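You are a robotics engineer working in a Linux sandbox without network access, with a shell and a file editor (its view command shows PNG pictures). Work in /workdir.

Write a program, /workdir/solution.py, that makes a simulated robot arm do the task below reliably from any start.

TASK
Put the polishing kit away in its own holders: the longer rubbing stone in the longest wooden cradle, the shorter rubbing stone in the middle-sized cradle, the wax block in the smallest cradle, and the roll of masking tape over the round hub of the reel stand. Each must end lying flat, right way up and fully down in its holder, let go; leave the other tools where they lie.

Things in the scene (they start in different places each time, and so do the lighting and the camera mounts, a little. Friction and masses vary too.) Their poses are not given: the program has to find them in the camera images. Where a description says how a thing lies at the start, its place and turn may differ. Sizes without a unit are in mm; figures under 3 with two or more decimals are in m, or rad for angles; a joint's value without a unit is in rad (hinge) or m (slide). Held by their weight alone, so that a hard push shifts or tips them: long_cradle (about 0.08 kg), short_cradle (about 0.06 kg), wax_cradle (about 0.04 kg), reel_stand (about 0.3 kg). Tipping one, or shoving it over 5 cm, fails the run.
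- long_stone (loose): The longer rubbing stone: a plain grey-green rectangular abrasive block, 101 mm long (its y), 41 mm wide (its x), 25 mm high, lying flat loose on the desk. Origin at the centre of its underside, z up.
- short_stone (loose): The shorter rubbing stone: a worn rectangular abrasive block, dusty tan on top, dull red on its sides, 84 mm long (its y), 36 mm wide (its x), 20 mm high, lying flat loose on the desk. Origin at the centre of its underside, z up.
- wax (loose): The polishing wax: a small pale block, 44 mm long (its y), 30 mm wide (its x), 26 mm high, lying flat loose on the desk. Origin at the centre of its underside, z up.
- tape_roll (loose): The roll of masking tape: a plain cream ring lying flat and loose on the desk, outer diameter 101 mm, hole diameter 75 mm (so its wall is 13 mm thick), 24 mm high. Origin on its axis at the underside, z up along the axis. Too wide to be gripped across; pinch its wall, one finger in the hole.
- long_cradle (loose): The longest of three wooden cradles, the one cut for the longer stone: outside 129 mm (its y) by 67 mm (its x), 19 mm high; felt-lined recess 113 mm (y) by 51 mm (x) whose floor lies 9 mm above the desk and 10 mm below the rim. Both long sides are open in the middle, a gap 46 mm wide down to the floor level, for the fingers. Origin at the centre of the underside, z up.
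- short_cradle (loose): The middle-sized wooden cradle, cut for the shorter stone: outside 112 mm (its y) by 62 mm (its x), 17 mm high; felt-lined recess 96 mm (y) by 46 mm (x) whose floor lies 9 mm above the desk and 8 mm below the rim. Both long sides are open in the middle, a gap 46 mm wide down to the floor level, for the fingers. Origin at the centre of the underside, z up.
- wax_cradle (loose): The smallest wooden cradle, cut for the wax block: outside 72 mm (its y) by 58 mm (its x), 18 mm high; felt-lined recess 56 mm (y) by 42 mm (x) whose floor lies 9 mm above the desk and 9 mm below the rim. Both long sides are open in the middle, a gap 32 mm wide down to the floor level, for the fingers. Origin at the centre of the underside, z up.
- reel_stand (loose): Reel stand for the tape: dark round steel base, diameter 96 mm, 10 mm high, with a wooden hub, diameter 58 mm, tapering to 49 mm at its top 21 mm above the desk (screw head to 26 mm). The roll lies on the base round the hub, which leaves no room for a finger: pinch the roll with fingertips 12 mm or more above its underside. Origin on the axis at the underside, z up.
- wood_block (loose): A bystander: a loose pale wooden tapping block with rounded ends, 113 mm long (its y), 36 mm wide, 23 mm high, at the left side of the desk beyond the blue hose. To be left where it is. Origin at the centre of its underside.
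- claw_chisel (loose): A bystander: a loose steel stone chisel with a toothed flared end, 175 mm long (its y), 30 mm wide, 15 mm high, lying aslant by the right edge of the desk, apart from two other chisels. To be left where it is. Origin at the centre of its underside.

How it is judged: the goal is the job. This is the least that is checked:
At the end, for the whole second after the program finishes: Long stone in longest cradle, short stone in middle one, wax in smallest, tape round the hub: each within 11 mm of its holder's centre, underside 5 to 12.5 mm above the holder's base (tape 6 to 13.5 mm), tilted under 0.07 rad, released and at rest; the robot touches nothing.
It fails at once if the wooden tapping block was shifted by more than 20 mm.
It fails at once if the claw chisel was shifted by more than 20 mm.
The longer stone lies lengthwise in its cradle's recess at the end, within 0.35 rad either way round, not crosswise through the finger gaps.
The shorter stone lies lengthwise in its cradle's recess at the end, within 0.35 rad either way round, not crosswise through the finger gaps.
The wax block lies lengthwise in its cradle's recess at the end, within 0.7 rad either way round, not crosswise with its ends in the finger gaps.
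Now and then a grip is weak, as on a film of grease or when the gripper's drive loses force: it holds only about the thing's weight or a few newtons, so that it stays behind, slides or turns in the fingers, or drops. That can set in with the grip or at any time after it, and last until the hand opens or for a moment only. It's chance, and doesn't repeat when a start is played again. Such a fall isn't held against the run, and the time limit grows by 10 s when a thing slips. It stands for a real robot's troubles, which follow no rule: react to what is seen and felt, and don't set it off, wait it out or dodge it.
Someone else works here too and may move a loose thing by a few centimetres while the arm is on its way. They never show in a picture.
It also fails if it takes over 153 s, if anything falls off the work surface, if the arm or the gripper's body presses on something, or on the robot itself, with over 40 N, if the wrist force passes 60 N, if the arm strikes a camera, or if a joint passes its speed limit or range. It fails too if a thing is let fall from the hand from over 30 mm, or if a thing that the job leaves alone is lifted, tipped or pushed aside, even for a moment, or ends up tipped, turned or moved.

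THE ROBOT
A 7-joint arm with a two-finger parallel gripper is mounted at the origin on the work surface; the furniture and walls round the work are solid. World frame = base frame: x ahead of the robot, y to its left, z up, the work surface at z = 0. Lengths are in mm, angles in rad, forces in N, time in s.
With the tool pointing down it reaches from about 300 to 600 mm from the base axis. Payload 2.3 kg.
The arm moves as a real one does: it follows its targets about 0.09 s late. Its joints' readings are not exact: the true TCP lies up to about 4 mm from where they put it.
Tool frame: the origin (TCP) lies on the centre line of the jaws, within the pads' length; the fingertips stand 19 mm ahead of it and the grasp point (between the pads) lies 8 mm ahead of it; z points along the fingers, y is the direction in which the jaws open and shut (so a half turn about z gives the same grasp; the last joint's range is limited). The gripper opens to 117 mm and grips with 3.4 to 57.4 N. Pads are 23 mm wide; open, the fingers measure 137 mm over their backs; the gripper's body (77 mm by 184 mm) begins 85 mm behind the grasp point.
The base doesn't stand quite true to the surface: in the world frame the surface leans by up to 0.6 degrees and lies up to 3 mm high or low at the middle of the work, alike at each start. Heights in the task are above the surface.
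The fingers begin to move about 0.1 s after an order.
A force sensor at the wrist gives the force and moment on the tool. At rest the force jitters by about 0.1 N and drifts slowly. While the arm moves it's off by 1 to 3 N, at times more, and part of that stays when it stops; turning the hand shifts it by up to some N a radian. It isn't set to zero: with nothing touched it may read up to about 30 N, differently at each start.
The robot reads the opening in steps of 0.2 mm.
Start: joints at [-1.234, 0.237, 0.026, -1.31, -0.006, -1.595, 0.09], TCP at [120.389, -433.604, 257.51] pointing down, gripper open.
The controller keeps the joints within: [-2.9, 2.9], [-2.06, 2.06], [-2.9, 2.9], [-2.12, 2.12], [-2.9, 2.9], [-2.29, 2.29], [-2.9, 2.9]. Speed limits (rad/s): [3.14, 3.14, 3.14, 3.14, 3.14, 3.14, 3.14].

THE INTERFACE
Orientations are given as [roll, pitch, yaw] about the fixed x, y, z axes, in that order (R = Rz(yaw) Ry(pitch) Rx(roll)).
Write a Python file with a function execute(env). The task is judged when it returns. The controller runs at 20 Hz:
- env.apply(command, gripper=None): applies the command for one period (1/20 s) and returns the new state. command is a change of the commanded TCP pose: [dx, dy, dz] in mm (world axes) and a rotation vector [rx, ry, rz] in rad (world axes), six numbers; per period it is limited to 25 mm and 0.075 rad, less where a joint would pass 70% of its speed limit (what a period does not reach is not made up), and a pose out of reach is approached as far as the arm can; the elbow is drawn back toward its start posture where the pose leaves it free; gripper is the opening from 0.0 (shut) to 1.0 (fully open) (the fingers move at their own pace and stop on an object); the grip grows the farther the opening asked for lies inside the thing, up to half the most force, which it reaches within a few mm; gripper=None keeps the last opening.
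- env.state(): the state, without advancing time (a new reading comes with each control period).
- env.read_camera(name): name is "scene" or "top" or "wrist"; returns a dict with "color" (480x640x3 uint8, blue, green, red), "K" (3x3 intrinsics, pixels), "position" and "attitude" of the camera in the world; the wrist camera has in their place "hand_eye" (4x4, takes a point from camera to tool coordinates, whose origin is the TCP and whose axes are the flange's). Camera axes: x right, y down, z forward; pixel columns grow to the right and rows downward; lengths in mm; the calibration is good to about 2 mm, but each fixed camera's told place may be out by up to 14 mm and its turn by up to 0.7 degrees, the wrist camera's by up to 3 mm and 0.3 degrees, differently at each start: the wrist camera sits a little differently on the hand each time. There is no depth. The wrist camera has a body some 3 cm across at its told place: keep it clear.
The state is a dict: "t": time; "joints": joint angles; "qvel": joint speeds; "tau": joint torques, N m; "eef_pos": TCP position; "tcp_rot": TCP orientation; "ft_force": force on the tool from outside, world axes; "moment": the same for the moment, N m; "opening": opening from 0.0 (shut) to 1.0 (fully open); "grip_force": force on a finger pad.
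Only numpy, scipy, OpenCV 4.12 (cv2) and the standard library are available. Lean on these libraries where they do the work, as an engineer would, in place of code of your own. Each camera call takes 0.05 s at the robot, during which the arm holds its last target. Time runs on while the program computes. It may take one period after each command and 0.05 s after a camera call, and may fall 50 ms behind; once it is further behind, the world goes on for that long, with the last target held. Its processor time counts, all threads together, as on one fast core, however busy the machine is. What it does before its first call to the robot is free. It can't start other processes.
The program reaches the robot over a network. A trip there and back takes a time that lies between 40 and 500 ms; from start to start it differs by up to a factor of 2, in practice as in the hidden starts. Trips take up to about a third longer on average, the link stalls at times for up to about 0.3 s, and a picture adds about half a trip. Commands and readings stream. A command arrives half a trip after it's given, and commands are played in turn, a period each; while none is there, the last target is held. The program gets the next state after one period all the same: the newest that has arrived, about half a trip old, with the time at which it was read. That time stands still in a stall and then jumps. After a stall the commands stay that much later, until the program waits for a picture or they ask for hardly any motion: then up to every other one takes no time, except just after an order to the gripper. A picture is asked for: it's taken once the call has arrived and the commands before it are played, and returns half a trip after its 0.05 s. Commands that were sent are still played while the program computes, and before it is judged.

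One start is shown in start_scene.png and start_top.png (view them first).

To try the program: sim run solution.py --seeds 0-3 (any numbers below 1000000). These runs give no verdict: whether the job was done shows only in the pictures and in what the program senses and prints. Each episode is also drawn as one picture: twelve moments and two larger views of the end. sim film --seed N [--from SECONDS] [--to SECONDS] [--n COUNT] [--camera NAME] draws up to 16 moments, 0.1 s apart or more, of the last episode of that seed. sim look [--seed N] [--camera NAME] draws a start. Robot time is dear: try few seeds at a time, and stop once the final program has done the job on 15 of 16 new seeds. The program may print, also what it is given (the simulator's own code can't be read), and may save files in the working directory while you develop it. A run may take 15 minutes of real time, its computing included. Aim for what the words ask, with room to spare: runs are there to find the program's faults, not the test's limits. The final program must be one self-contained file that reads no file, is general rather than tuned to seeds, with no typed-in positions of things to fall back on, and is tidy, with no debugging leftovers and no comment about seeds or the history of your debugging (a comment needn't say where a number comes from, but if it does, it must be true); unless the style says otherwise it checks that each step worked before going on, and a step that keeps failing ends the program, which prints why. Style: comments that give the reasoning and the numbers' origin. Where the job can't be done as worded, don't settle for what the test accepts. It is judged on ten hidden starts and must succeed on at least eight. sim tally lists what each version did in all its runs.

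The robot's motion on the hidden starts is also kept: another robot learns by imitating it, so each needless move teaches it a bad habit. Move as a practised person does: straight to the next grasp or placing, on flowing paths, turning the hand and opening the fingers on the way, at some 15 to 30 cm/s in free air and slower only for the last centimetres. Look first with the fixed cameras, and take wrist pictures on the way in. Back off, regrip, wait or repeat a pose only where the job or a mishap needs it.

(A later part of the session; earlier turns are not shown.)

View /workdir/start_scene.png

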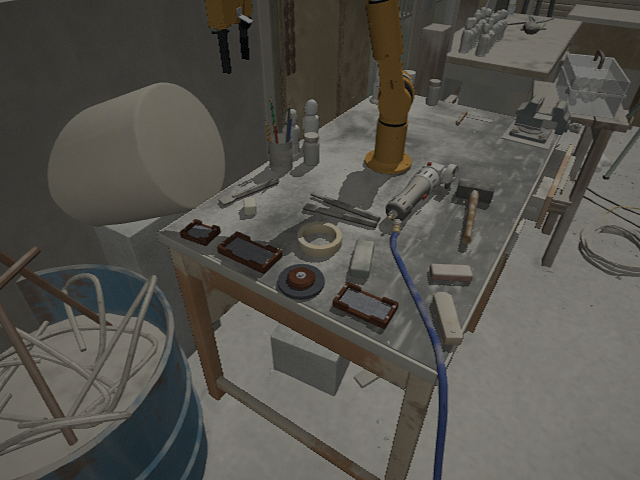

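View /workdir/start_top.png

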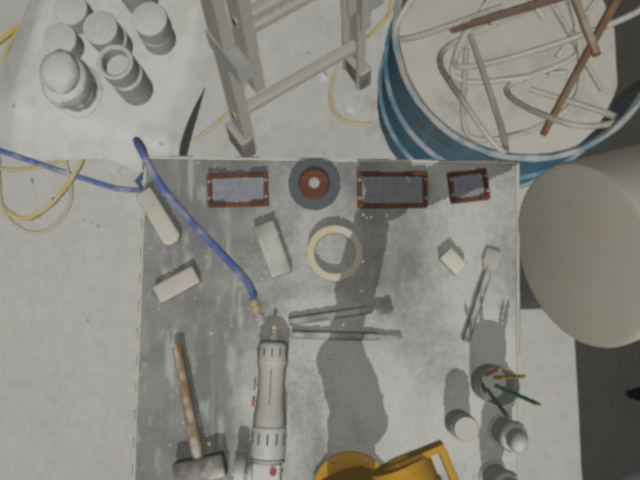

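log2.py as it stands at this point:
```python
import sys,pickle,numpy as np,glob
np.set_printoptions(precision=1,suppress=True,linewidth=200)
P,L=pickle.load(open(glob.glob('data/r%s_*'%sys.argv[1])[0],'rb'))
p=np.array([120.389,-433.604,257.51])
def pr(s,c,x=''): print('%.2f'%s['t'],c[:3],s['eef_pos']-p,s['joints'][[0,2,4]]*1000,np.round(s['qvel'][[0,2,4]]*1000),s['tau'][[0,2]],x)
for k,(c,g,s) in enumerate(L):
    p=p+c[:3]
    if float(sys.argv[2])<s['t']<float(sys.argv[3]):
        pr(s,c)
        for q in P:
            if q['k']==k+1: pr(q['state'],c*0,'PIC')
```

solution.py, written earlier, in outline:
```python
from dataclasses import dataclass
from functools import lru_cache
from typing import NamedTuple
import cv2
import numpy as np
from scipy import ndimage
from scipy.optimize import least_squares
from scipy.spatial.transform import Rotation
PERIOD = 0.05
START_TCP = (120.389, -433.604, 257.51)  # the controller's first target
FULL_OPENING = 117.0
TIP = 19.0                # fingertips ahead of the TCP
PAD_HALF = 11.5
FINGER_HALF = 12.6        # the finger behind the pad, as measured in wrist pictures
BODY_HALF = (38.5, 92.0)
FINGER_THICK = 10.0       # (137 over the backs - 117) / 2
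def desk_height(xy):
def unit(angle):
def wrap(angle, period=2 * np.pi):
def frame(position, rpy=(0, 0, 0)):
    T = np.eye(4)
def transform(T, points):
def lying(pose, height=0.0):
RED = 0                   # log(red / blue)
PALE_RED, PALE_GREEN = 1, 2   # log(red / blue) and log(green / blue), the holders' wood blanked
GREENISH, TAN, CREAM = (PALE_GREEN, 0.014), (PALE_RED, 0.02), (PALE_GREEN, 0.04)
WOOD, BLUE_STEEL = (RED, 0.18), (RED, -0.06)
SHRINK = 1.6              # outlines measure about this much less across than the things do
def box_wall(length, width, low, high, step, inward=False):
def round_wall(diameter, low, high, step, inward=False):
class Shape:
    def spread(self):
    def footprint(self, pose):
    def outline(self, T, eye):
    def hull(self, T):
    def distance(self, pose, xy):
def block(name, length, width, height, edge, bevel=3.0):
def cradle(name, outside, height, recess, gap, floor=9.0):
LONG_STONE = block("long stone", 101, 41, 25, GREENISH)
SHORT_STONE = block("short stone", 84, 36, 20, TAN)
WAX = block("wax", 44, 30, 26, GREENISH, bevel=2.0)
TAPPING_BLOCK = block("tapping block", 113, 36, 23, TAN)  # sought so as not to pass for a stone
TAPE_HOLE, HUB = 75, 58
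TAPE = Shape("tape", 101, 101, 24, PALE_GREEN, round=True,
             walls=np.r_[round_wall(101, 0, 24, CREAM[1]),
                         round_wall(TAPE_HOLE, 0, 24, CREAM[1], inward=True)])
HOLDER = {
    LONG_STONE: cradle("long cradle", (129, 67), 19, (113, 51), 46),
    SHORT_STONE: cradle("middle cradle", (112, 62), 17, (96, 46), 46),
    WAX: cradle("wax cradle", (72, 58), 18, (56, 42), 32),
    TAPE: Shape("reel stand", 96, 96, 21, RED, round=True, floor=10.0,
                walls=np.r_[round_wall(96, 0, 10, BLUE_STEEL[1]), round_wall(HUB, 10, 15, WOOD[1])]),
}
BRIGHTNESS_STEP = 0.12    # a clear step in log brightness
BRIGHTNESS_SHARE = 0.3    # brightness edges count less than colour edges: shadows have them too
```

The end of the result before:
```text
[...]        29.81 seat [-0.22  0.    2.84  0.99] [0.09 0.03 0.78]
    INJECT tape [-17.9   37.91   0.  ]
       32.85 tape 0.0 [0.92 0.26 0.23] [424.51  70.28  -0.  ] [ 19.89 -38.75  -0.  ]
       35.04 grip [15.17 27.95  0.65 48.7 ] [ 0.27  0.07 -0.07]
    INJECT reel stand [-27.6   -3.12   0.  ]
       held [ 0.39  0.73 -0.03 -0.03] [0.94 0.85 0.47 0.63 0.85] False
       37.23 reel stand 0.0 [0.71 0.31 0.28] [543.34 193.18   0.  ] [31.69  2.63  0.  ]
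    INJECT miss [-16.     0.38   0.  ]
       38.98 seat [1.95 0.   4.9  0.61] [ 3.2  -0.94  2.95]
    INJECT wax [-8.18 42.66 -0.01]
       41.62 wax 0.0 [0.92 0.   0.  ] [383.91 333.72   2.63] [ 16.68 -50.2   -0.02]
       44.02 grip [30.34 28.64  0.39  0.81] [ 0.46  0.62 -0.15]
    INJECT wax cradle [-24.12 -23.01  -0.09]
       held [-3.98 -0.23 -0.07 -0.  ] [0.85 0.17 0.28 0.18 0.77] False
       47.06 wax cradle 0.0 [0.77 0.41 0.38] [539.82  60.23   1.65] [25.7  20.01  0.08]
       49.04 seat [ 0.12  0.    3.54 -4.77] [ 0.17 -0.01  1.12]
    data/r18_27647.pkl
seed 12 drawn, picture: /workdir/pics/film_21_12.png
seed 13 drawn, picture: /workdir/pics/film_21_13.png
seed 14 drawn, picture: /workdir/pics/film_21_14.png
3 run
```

```bash
cd /workdir; cat > t11.py <<'E'
from solution import *
import pickle,glob,sys
np.set_printoptions(precision=1,suppress=True,linewidth=220)
ims=[]
for r in sys.argv[1:]:
    P,L=pickle.load(open(glob.glob(f'data/r{r}_*')[0],'rb'))
    class E:
        def read_camera(s,n): return s.c
        def state(s): return s.c['state']
        def apply(s,*a): return s.c['state']
    e=E();e.c=P[0];j=Job(e);e.c=P[1];j.arm.look();e.c=P[-3];w=j.arm.look()
    V=[w]+[View(c,frame(c['position'],c['attitude'])) for c in P[-1:]];txt=''
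    for it,h in HOLDER.items():
        best=None
        for v in V:
            u=v.project(np.r_[j.desk.first_seen[h][:2],10])
            if not(50<u[0]<590 and 50<u[1]<380): continue
            s1,p=v.find(h,j.desk.first_seen[h],30)[0];s2,q=v.find(it,p,12,h.floor)[0]
            if best is None or s1+s2>best[0]: best=(s1+s2,np.array([(q-p)[:2]@unit(p[2]),(q-p)[:2]@unit(p[2]+1.57),np.degrees(wrap(q[2]-p[2],np.pi))]))
        txt+=f' {it.name[:5]} {best[1] if best[0]>1.45 else "?"}'
    print(r,txt)
    ims.append(cv2.resize(P[-2]['color'][190:360,140:440],None,fx=2.1,fy=2.1,interpolation=cv2.INTER_CUBIC))
ims+=[0*ims[0]]*(-len(ims)%3)
cv2.imwrite('a.png',np.clip(1.5*np.vstack([np.hstack(ims[i:i+3]) for i in range(0,len(ims),3)]),0,255).astype('u1'))
E
python3 t11.py 8 9 10 11 16 17 18 19 14; python3 log2.py 18 40.6 42.0;python3 log2.py 17 25.3 26.6
```

View /workdir/a.png

```text
8  long  [-0.5 -0.   0.2] short [-1.7 -0.6 -0.2] wax [0.5 2.4 0.5] tape ?
9  long  [-1.5  0.4 -0.4] short [-0.7 -0.4  0.2] wax [-0.7  0.5  0.5] tape [-1.4 -0.6  0. ]
10  long  [0.1 1.1 0.3] short [ 0.1 -0.3 -0.4] wax [-0.9  1.   2.1] tape ?
11  long  [-0.4 -0.9 -1. ] short [-2.   0.4  1.8] wax [-1.   0.5  0.5] tape [-0.7  6.9  0. ]
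16  long  [ 0.6 -0.   0.3] short [-0.1  0.8  0.2] wax [1.4 0.6 1.1] tape [-0.8 -5.1 -0. ]
17  long  [-1.3  0.6 -0.3] short [ 0.  -0.7  0.1] wax [-0.9  1.2 -3.3] tape [-1.2 -1.4  0. ]
18  long  [-0.5 -0.8  0.4] short [-0.1  0.3  0.1] wax [-1.2  1.3  0.1] tape [-20.3   9.   -0. ]
19  long  [ 0.   0.3 -0.3] short [0.3 2.1 0.2] wax [ 0.7  0.9 -3. ] tape ?
14  long  [-5.5 -0.2 -0.6] short [0.3 1.  0.5] wax [ 1.2  0.8 -3.1] tape [-6.2 -2.1  0. ]
40.61 [-4.2  7.1 -0.4] [ 37.7 -62.6   1.5] [592.  167.3 -82.1] [ 341.  230. -115.] [1.4 1. ] 
40.64 [-3.3  5.6 -0.9] [ 36.1 -61.1   2.4] [603.3 174.9 -86. ] [ 342.  224. -115.] [1.4 1. ] 
40.69 [-2.4  4.1 -1.5] [ 31.2 -54.8   4.5] [620.2 186.1 -91.8] [ 335.  221. -121.] [1.2 1. ] 
40.73 [-1.6  2.8 -2. ] [ 28.  -50.9   7.1] [631.4 193.4 -95.7] [ 333.  214. -118.] [1.2 1. ] 
40.77 [-1.   1.6 -2.1] [ 22.1 -42.5   9.6] [ 647.8  203.7 -101.4] [ 325.  197. -112.] [1.2 1. ] 
40.85 [-0.5  0.8 -2. ] [ 13.5 -28.4  11.7] [ 672.   217.1 -109.3] [322. 156. -99.] [1.2 1. ] 
40.90 [-0.2  0.3 -1.5] [  8.2 -18.9  13. ] [ 687.4  224.8 -113.4] [247. 172.   1.] [-0.6 -0. ] 
40.96 [-0.   0.1 -0.9] [  5.4 -10.3  12.9] [ 697.8  230.6 -116. ] [126.  34. -92.] [-0.1  0.1] 
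41.00 [ 0.   0.  -0.4] [ 5.1 -7.8 12.6] [ 702.6  231.4 -119.7] [104.  20. -55.] [1.3 1.2] 
41.04 [ 0.   0.  -0.1] [ 3.9 -5.9 11.3] [ 706.7  232.2 -121.3] [ 98.   9. -34.] [1.3 1.1] 
41.09 [0. 0. 0.] [ 2.4 -3.9  9. ] [ 711.5  232.3 -122.5] [ 92.  -3. -15.] [1.3 0.5] 
41.16 [0. 0. 0.] [ 0.5 -1.3  5.8] [ 717.2  232.3 -122.8] [79. -7.  4.] [ 1.3 -1.4] 
41.62 [0. 0. 0.] [ 2.7 -3.7 -0.2] [ 733.5  203.2 -113.6] [ 12. -37.   6.] [ 1.7 -1. ] PIC
41.73 [ 0.  -0.1  0. ] [ 2.3 -3.9 -0.1] [ 734.9  202.  -113.2] [18.  4.  3.] [1.5 0.2] 
41.78 [ 0.1 -0.3  0. ] [ 1.8 -2.9 -0. ] [ 735.6  202.6 -113.1] [15. 16.  2.] [1.5 0.8] 
41.83 [ 0.3 -0.9  0. ] [ 1.1 -1.3 -0. ] [ 736.1  203.4 -113.1] [10. 23.  1.] [1.5 1.2] 
41.88 [ 0.6 -1.9  0. ] [-0.1  1.4  0. ] [ 736.6  204.9 -113.1] [11. 33.  1.] [1.5 1.2] 
41.92 [ 1. -3.  0.] [-1.9  5.4  0. ] [ 737.   206.7 -113. ] [ 9. 40.  1.] [1.5 1.2] 
41.98 [ 1.4 -4.3  0. ] [-4.1 10.8  0. ] [ 737.9  208.  -112.5] [28. 12. 20.] [ 1.5 -0.2] 
25.33 [-0.7  0.7 -2. ] [ 32.9 -32.7  10.1] [654.6 154.3 -68.1] [390. 122. -47.] [1.2 0.9] 
25.38 [-0.2  0.3 -1.5] [ 25.1 -24.4  11.6] [674.  160.  -70.3] [386. 108. -42.] [1.2 0.9] 
25.43 [-0.1  0.1 -0.9] [ 18.6 -17.6  12.5] [690.  164.1 -71.9] [384.  88. -36.] [1.2 0.9] 
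25.48 [ 0.   0.  -0.4] [ 11.5 -10.   12.5] [706.3 169.4 -72.7] [280.  78. -35.] [-0.5 -0.3] 
25.52 [ 0.   0.  -0.1] [ 7.2 -5.2 11.8] [717.9 171.7 -74.7] [196.  19. -42.] [0.5 0.4] 
25.57 [0. 0. 0.] [ 4.2 -2.6 11. ] [726.6 171.9 -76.2] [150.   0. -20.] [0.9 0.6] 
25.62 [0. 0. 0.] [ 2.  -0.5 10.1] [733.1 171.8 -76.9] [108.  -0.  -6.] [ 1.  -0.4] 
25.68 [0. 0. 0.] [0.2 1.  8.9] [737.9 171.8 -77.1] [81. -5.  5.] [ 1.  -1.8] 
25.73 [0. 0. 0.] [-1.   1.9  6.8] [741.5 170.7 -77. ] [ 61. -42.  -1.] [ 0.8 -2.1] 
25.78 [0. 0. 0.] [-0.9  1.6  4.4] [744.2 167.2 -77.1] [ 36. -73.  -2.] [ 1.1 -1.7] 
26.27 [0. 0. 0.] [-1.8 -1.1 -0.8] [760.  143.1 -67. ] [24. -5.  2.] [ 1.2 -1.7] PIC
26.40 [-0.  -0.1  0. ] [-1.6 -0.8 -0.9] [760.7 142.5 -66.9] [-7. -7. -2.] [ 1.3 -1.6] 
26.40 [-0.2 -0.3  0. ] [-1.4 -0.5 -0.9] [760.7 142.5 -66.9] [-7. -7. -2.] [ 1.3 -1.6] 
26.42 [-0.5 -0.8  0. ] [-0.9  0.2 -0.9] [760.6 142.4 -66.9] [-12.  -5.   1.] [ 1.3 -1.6] 
26.47 [-0.9 -1.5  0. ] [ 0.4  1.4 -0.9] [759.8 142.2 -66.9] [-19.  -4.   1.] [ 1.3 -1.6] 
26.54 [-1.4 -2.3  0. ] [ 2.7  3.4 -0.7] [758.8 141.5 -67. ] [-2. -6.  4.] [ 1.4 -1.1] 
26.59 [-1.9 -3.1  0. ] [ 4.7  6.9 -0.5] [759.  141.6 -66.9] [10.  5. -1.] [ 1.5 -1.4]
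```

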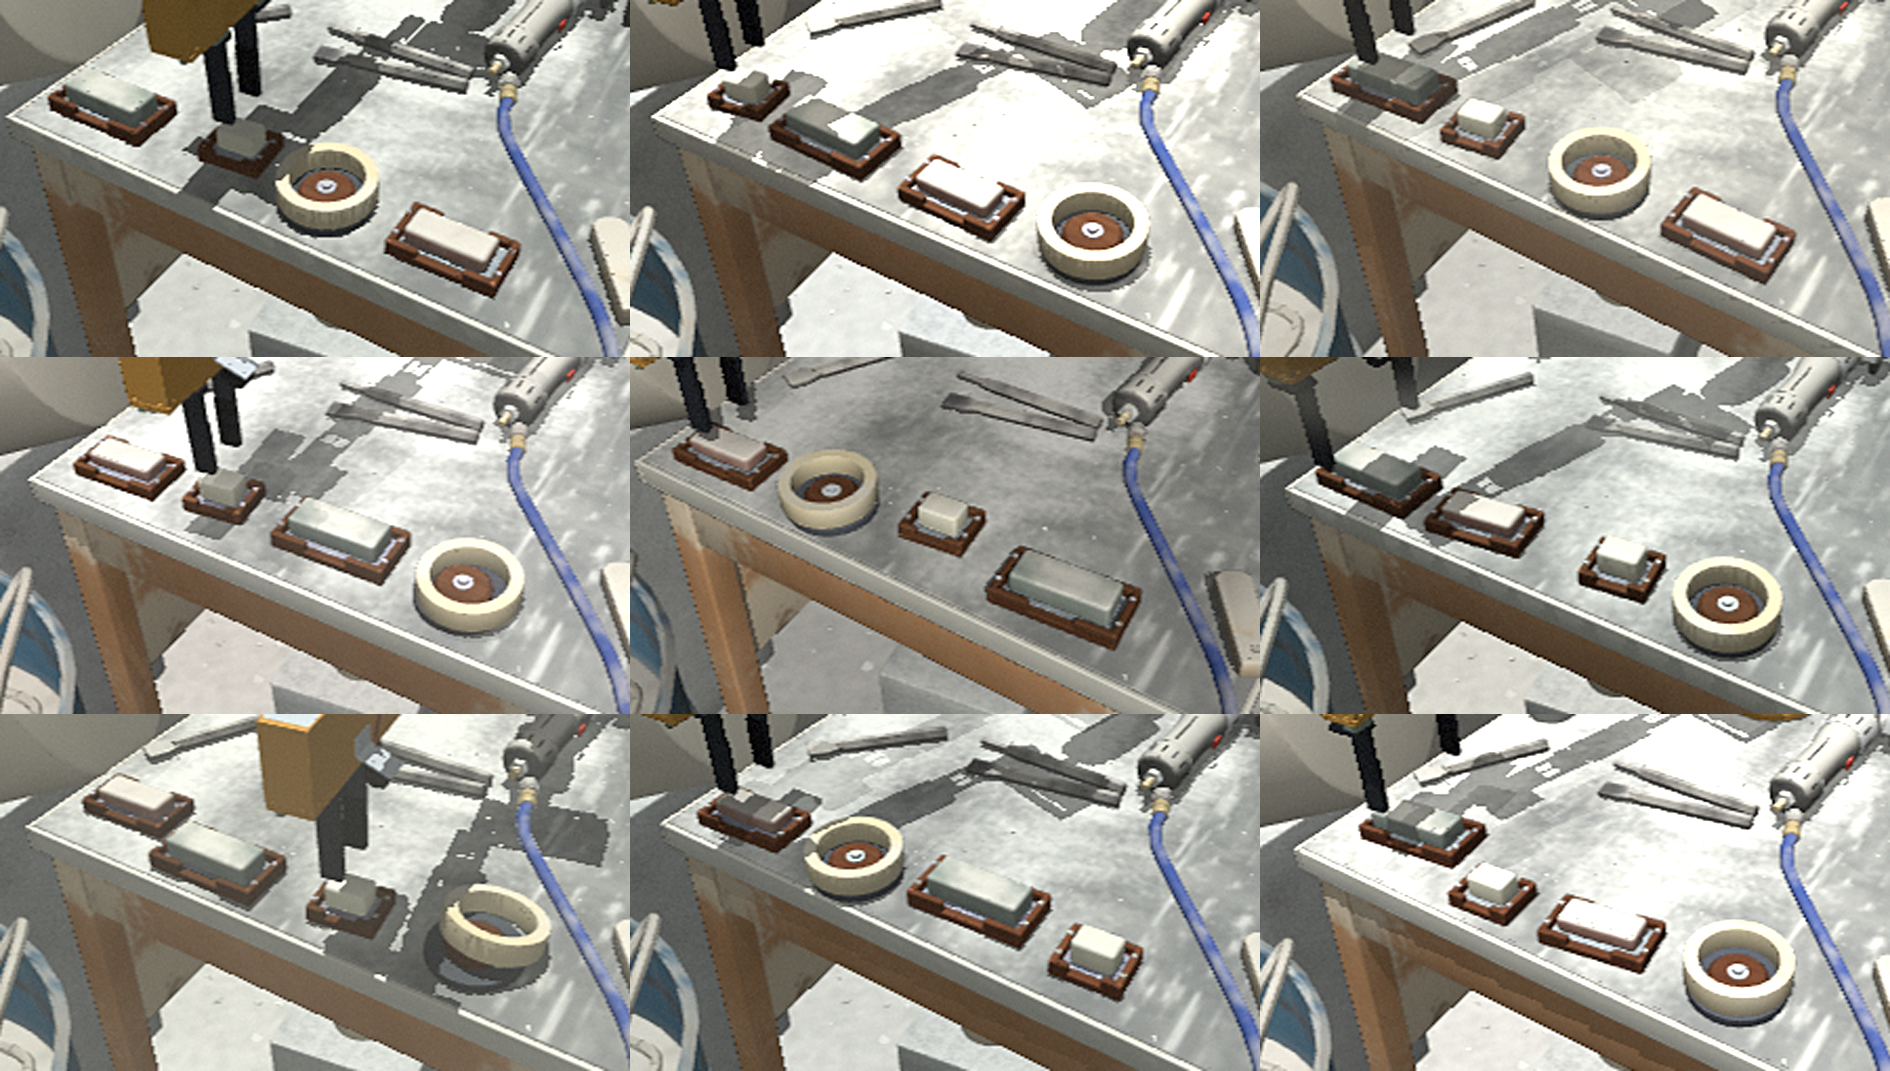

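```bash
cd /workdir; cat > t12.py <<'E'
from solution import *
import pickle,glob,sys
np.set_printoptions(precision=2,suppress=True,linewidth=220)
rows=[]
for r in range(5,20):
    P,L=pickle.load(open(glob.glob(f'data/r{r}_*')[0],'rb'))
    class E:
        def read_camera(s,n): return s.c
        def state(s): return s.c['state']
        def apply(s,*a): return s.c['state']
    e=E();e.c=P[0];j=Job(e);e.c=P[1];j.align_cameras(j.arm.look())
    cmd=np.array(START_TCP)+np.cumsum([l[0][:3] for l in L],0)
    for n,c in enumerate(P[1:-2]):
        e.c=c;v=j.arm.look();st=c['state'];k=c['k'];p=st['eef_pos']
        if st['grip_force']>1:
            it,g=max(((i,g) for i in HOLDER for g in grips(i) if abs(g.width-j.arm.opening)<3),key=lambda a:v.score(a[0],held_frame(j.arm.tool,a[1])));hide_item(v,it,held_frame(j.arm.tool,g))
        rad=np.hypot(*p[:2]);tn=unit(np.arctan2(p[1],p[0])+np.pi/2);q=st['qvel'];pre=L[k-1][2]
        F=[(p-cmd[k-1])[:2]@tn,(q[0]*rad+q[2]*500+q[4]*270)/10,st['tau'][0],(pre['eef_pos']-cmd[k-1])[:2]@tn,np.tanh((cmd[k-1]-cmd[max(k-22,0)])[:2]@tn/30),st['joints'][2]*10]
        for si,(s,ps) in enumerate(j.desk.poses.items()):
            u=v.project(np.r_[ps[:2],10])
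            if s is not TAPPING_BLOCK and 30<u[0]<610 and 20<u[1]<370:
                sc,m=v.find(s,ps,10,count=1)[0]
                if sc>.66 and np.hypot(*(m-ps)[:2])<10 and abs(wrap(m[2]-ps[2],np.pi))<.05 and v.pins_down(s,lying(m)): rows.append((r,n,si,m[:2],tn,F,st['t']))
pickle.dump(rows,open('rows.pkl','wb'))
E
python3 t12.py; cat > t13.py <<'E'
import pickle,numpy as np
np.set_printoptions(precision=2,suppress=True,linewidth=220)
rows=pickle.load(open('rows.pkl','rb'))
keys=sorted({(r[0],r[2]) for r in rows});X=[];Y=[];Z=[];I=[]
for k in keys:
    R=[r for r in rows if (r[0],r[2])==k]
    if len(R)<3: continue
    m=np.mean([r[3] for r in R],0);f=np.mean([r[5] for r in R],0)
    for r in R: X.append(r[5]-f);Y.append((r[3]-m)@r[4]);Z.append((r[3]-m)@[r[4][1],-r[4][0]]);I.append(r)
X=np.array(X);Y=np.array(Y);print(len(Y),'tan',Y.std(),'rad',np.std(Z),np.percentile(abs(Y),[90,99]))
for c in ([0],[1],[2],[3],[4],[5],[0,1],[0,1,2],[0,1,3],[0,1,2,3,4,5]):
    b=np.linalg.lstsq(X[:,c],Y,rcond=None)[0];print(c,b,(Y-X[:,c]@b).std())
for i in np.argsort(-abs(Y))[:14]: print(I[i][:3],I[i][6],round(Y[i],1),np.array(I[i][5]))
E
python3 t13.py; python3 log2.py 11 8.9 12.9 | awk 'NR%2==0 || /PIC/'
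python3 - <<'E'
import pickle,glob,numpy as np
np.set_printoptions(precision=1,suppress=True,linewidth=200)
for r in (8,9,10,11,17,18,19):
    P,L=pickle.load(open(glob.glob(f'data/r{r}_*')[0],'rb'))
    for k,(c,g,s) in enumerate(L):
        if g is not None and s['grip_force']>15 and g>s['opening']:
            b=[q for q in P if q['k']<=k][-1]['state'];print(r,round(s['opening']*117,1),round(b['opening']*117,1),s['ft_force']-b['ft_force'],(s['moment']-b['moment'])*1000)
E
```

```text
136 tan 1.1549987164403406 rad 1.1441821094361826 [1.74 3.87]
[0] [0.35] 1.12720799086888
[1] [0.8] 1.0318431087083726
[2] [0.17] 1.1430314340624674
[3] [0.19] 1.131318998959833
[4] [0.35] 1.1370263666792186
[5] [0.41] 1.0995205749585755
[0, 1] [0.82 1.19] 0.886804071399521
[0, 1, 2] [1.15 1.17 0.43] 0.8157583271111658
[0, 1, 3] [0.83 1.15 0.06] 0.8837120116037187
[0, 1, 2, 3, 4, 5] [1.23 1.08 0.36 0.   0.36 0.07] 0.7938438252627156
(16, 2, 0) 15.3833 4.3 [-1.06  3.67  1.41  1.81  0.99  2.  ]
(16, 2, 2) 15.3833 4.2 [-1.06  3.67  1.41  1.81  0.99  2.  ]
(5, 6, 0) 28.0083 -3.3 [ 0.43  0.36 -0.89 -1.28 -0.98  0.11]
(6, 6, 1) 28.7833 3.2 [-1.2   0.57  1.39  2.74  1.    0.8 ]
(5, 0, 0) 4.15 3.1 [-0.57  0.11  1.28 -2.87  0.98  3.41]
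(11, 1, 7) 9.6917 3.1 [0.78 2.57 1.17 2.05 0.99 1.96]
(17, 0, 1) 4.5333 2.9 [0.41 0.76 1.17 2.52 0.47 1.96]
(11, 5, 7) 29.3333 -2.7 [-1.09  0.66  1.28 -1.55  0.97 -0.34]
(17, 0, 0) 4.5333 2.7 [0.41 0.76 1.17 2.52 0.47 1.96]
(17, 3, 1) 16.4917 -1.9 [-1.69  1.09  1.21  1.96  0.9   0.16]
(16, 5, 2) 30.9417 -1.9 [-0.89  0.32  1.34  2.41 -0.9  -0.06]
(16, 6, 0) 37.025 -1.9 [-1.29  0.42  1.58  0.07 -0.53  0.8 ]
(6, 5, 1) 24.6917 -1.9 [-2.89 -2.52  2.14  0.86  1.    1.73]
(6, 2, 1) 12.575 -1.7 [-1.75 -1.99  1.3   0.02  0.97  1.74]
9.01 [0. 0. 0.] [-2.3 -0.6  7.3] [ 267.9  225.2 -110.8] [108. -25.  -8.] [ 1.2 -1.6] 
9.69 [0. 0. 0.] [-0.6  0.6  0. ] [290.3 195.7 -99.8] [ 57.  -1. -16.] [1.2 0. ] PIC
9.85 [0.3 0.2 0. ] [-1.6  2.8  0. ] [ 295.3  195.6 -100. ] [6. 2. 2.] [1.2 0. ] 
9.93 [0.6 0.6 0. ] [-2.6  1.7  0. ] [ 295.1  195.5 -100. ] [-8. -0. -2.] [1.3 0. ] 
10.03 [ 0.5  0.4 -1.6] [-3.5  0.   2. ] [ 293.7  195.5 -100. ] [-19.  -1.  -1.] [1.3 0. ] 
10.12 [ 0.1  0.1 -4.4] [-3.2 -1.7  9.7] [ 291.   195.3 -100. ] [ -9. -25. -14.] [1.3 0. ] 
10.26 [ 0.   0.  -4.7] [-3.  -1.7 19.2] [292.9 192.5 -99. ] [ 33. -18.  19.] [ 1.6 -1.3] 
10.38 [ 0.  0. -3.] [-2.1  0.6 26.3] [298.6 188.8 -96.5] [ 57. -50.  14.] [ 1.2 -1.6] 
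10.47 [ 0.   0.  -1.2] [-0.9  1.1 28.9] [302.9 183.6 -95.3] [ 41. -64.  11.] [ 1.3 -1.6] 
10.48 [ 0.  0. -1.] [-0.8  1.  30.6] [303.5 182.6 -95.1] [ 40. -65.  14.] [ 1.3 -1.5] 
10.67 [ 0.  0. -1.] [ 3.6  1.7 21.1] [310.7 169.7 -93. ] [ 41. -68.  18.] [ 1.5 -1.5] 
10.72 [ 0.  0. -1.] [ 3.1  1.7 18. ] [313.  166.4 -92.3] [ 44. -62.  14.] [ 1.4 -1.6] 
10.87 [ 0.  0. -1.] [-0.  -0.1 10.7] [318.1 158.5 -90.4] [ 30. -49.  13.] [ 1.6 -1.6] 
10.97 [ 0.  0. -1.] [ 0.2  0.1 10.2] [321.5 153.7 -88.5] [ 35. -46.  20.] [ 1.4 -1.7] 
11.06 [ 0.   0.  -0.3] [0.2 0.1 9.2] [324.5 149.4 -86.7] [ 33. -50.  20.] [ 1.4 -1.7] 
11.07 [0. 0. 0.] [0.2 0.1 9. ] [325.  148.6 -86.3] [ 32. -48.  19.] [ 1.4 -1.7] 
11.18 [0. 0. 0.] [0.1 0.1 6.8] [328.1 144.1 -84.4] [ 27. -45.  20.] [ 1.4 -1.7] 
11.31 [0. 0. 0.] [0.  0.  3.9] [332.  138.4 -81.8] [ 30. -42.  17.] [ 1.4 -1.7] 
11.43 [0. 0. 0.] [-0.  -0.   1.3] [335.5 133.3 -79.5] [ 27. -40.  19.] [ 1.5 -1.7] 
11.54 [0. 0. 0.] [0.2 0.1 0.6] [338.3 129.3 -77.6] [ 26. -37.  21.] [ 1.4 -1.8] 
11.58 [0. 0. 0.] [0.2 0.1 0.6] [339.4 127.8 -76.9] [ 26. -36.  20.] [ 1.3 -1.7] 
11.68 [0. 0. 0.] [0.2 0.1 0.6] [341.8 124.4 -75. ] [ 23. -35.  19.] [ 1.4 -1.7] 
11.87 [0.  0.  1.7] [ 0.2  0.  -1.6] [345.8 118.6 -71.6] [ 21. -30.  20.] [ 1.3 -1.8] 
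11.97 [-0.3  0.2  5.8] [  0.5  -0.2 -11.2] [347.9 115.5 -69.9] [ 19. -29.  17.] [ 1.3 -1.7] 
12.07 [-1.6  1.2  7.1] [  2.7  -1.9 -27.1] [349.7 112.7 -67.5] [ 15. -19.  28.] [ 1.6 -1.9] 
12.15 [-3.9  3.   3.8] [  8.4  -7.1 -37. ] [351.4 110.5 -66.3] [ 18. -28.  18.] [ 1.3 -1.9] 
12.22 [-6.7  5.1  0.4] [ 20.1 -16.4 -39.2] [352.8 108.5 -65.1] [ 16. -25.  17.] [ 1.3 -1.9] 
12.22 [-9.   6.9  0. ] [ 37.2 -29.3 -39.2] [352.8 108.5 -65.1] [ 16. -25.  17.] [ 1.3 -1.9] 
12.43 [-10.3   7.8   0. ] [ 55.9 -44.9 -31.5] [356.3 104.2 -60.6] [ 27. -15.  30.] [ 1.8 -1.8] 
12.56 [-10.6   8.    0. ] [ 76.3 -57.9 -12.5] [364.2 101.6 -56.9] [ 98. -13.  34.] [ 1.7 -1.6] 
12.66 [-10.5   8.    0. ] [ 93.2 -68.7  -2.5] [378.9  98.1 -53.2] [215. -52.  38.] [ 2.7 -1.2] 
12.78 [-9.8  7.4  0. ] [ 99.7 -72.7   1.7] [413.6  90.9 -47.6] [376. -60.  54.] [ 2.4 -1.3] 
12.88 [-8.   6.  -0.1] [ 98.8 -71.4   1.8] [456.6  85.6 -42.2] [477. -55.  51.] [ 1.8 -1.7] 
8 15.7 15.7 [ 0.1 -0.5  0.1] [-29.2  11.3   0.1]
8 40.6 40.6 [-0.4  0.   3.6] [156.3 -23.5   7.3]
8 36.2 36.2 [-0.3  1.2  2.8] [49.7 12.4 -2.8]
8 30.3 30.3 [0.1 0.2 3.2] [90.  27.7  0.1]
9 36.2 36.2 [-0.6  0.1  3.1] [-27.8 143.8   3.1]
9 15.7 15.7 [-0.5 -0.2  3.1] [-8.7 76.1  8.1]
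9 40.6 40.6 [-0.1  0.4  4.3] [220.1 -40.9   5. ]
9 30.3 30.3 [0.2 0.3 3. ] [ 55.8 -18.1  -5.1]
10 16.1 16.1 [-0.1  0.3  2.8] [ 23.6 -31.   -8.4]
10 30.3 30.3 [0.  0.5 3.2] [85.8 33.  -5.9]
10 36.2 36.2 [-1.7 -0.   3.2] [-118.4  250.6  -27.6]
10 40.6 40.6 [-0.1 -0.4  3.8] [185.7 -38.3  16.7]
11 15.0 15.0 [ 0.2 -0.7  2.7] [-117.4  -22.    -5.9]
11 40.6 40.6 [-0.3 -0.2  4.9] [209.3  52.7   9. ]
11 36.2 36.2 [-0.3 -0.1  3.7] [142.5 -20.9  19.8]
11 30.3 30.3 [-1.6  0.5  5.3] [ 36.3 183.1   1.8]
17 36.2 36.2 [0.3 0.  1.9] [-21.8  71.6  -0.6]
17 15.6 15.6 [-0.6 -0.4  3.3] [-47.7  50.5 -13.5]
17 30.3 30.3 [-0.7  0.1  3.9] [ 67.1 129.6   5.7]
17 40.6 40.6 [-0.4 -0.1  9.8] [447.2 149.5   8.4]
18 36.2 36.2 [-0.7  0.3  3.2] [92.1 51.4 -1.2]
18 40.6 40.6 [-0.4  0.5  3.4] [-68.9  -8.7  -5.6]
18 15.0 15.2 [ 1.4 -1.   5.4] [  17.2 -804.9  -51.8]
18 30.3 30.3 [-0.1  0.5  4.3] [58.   2.4 -4.6]
19 16.3 16.3 [-0.8 -0.4  3.2] [  6.6  55.5 -13.1]
19 40.6 40.6 [ 0.3 -0.1  2.9] [-118.9   86.2    6.5]
19 30.3 30.3 [-0.2  0.2  2.7] [155.8  77.5 -31. ]
19 36.2 36.2 [0.2 0.  3.5] [ 35.4 -55.4  43.2]
```

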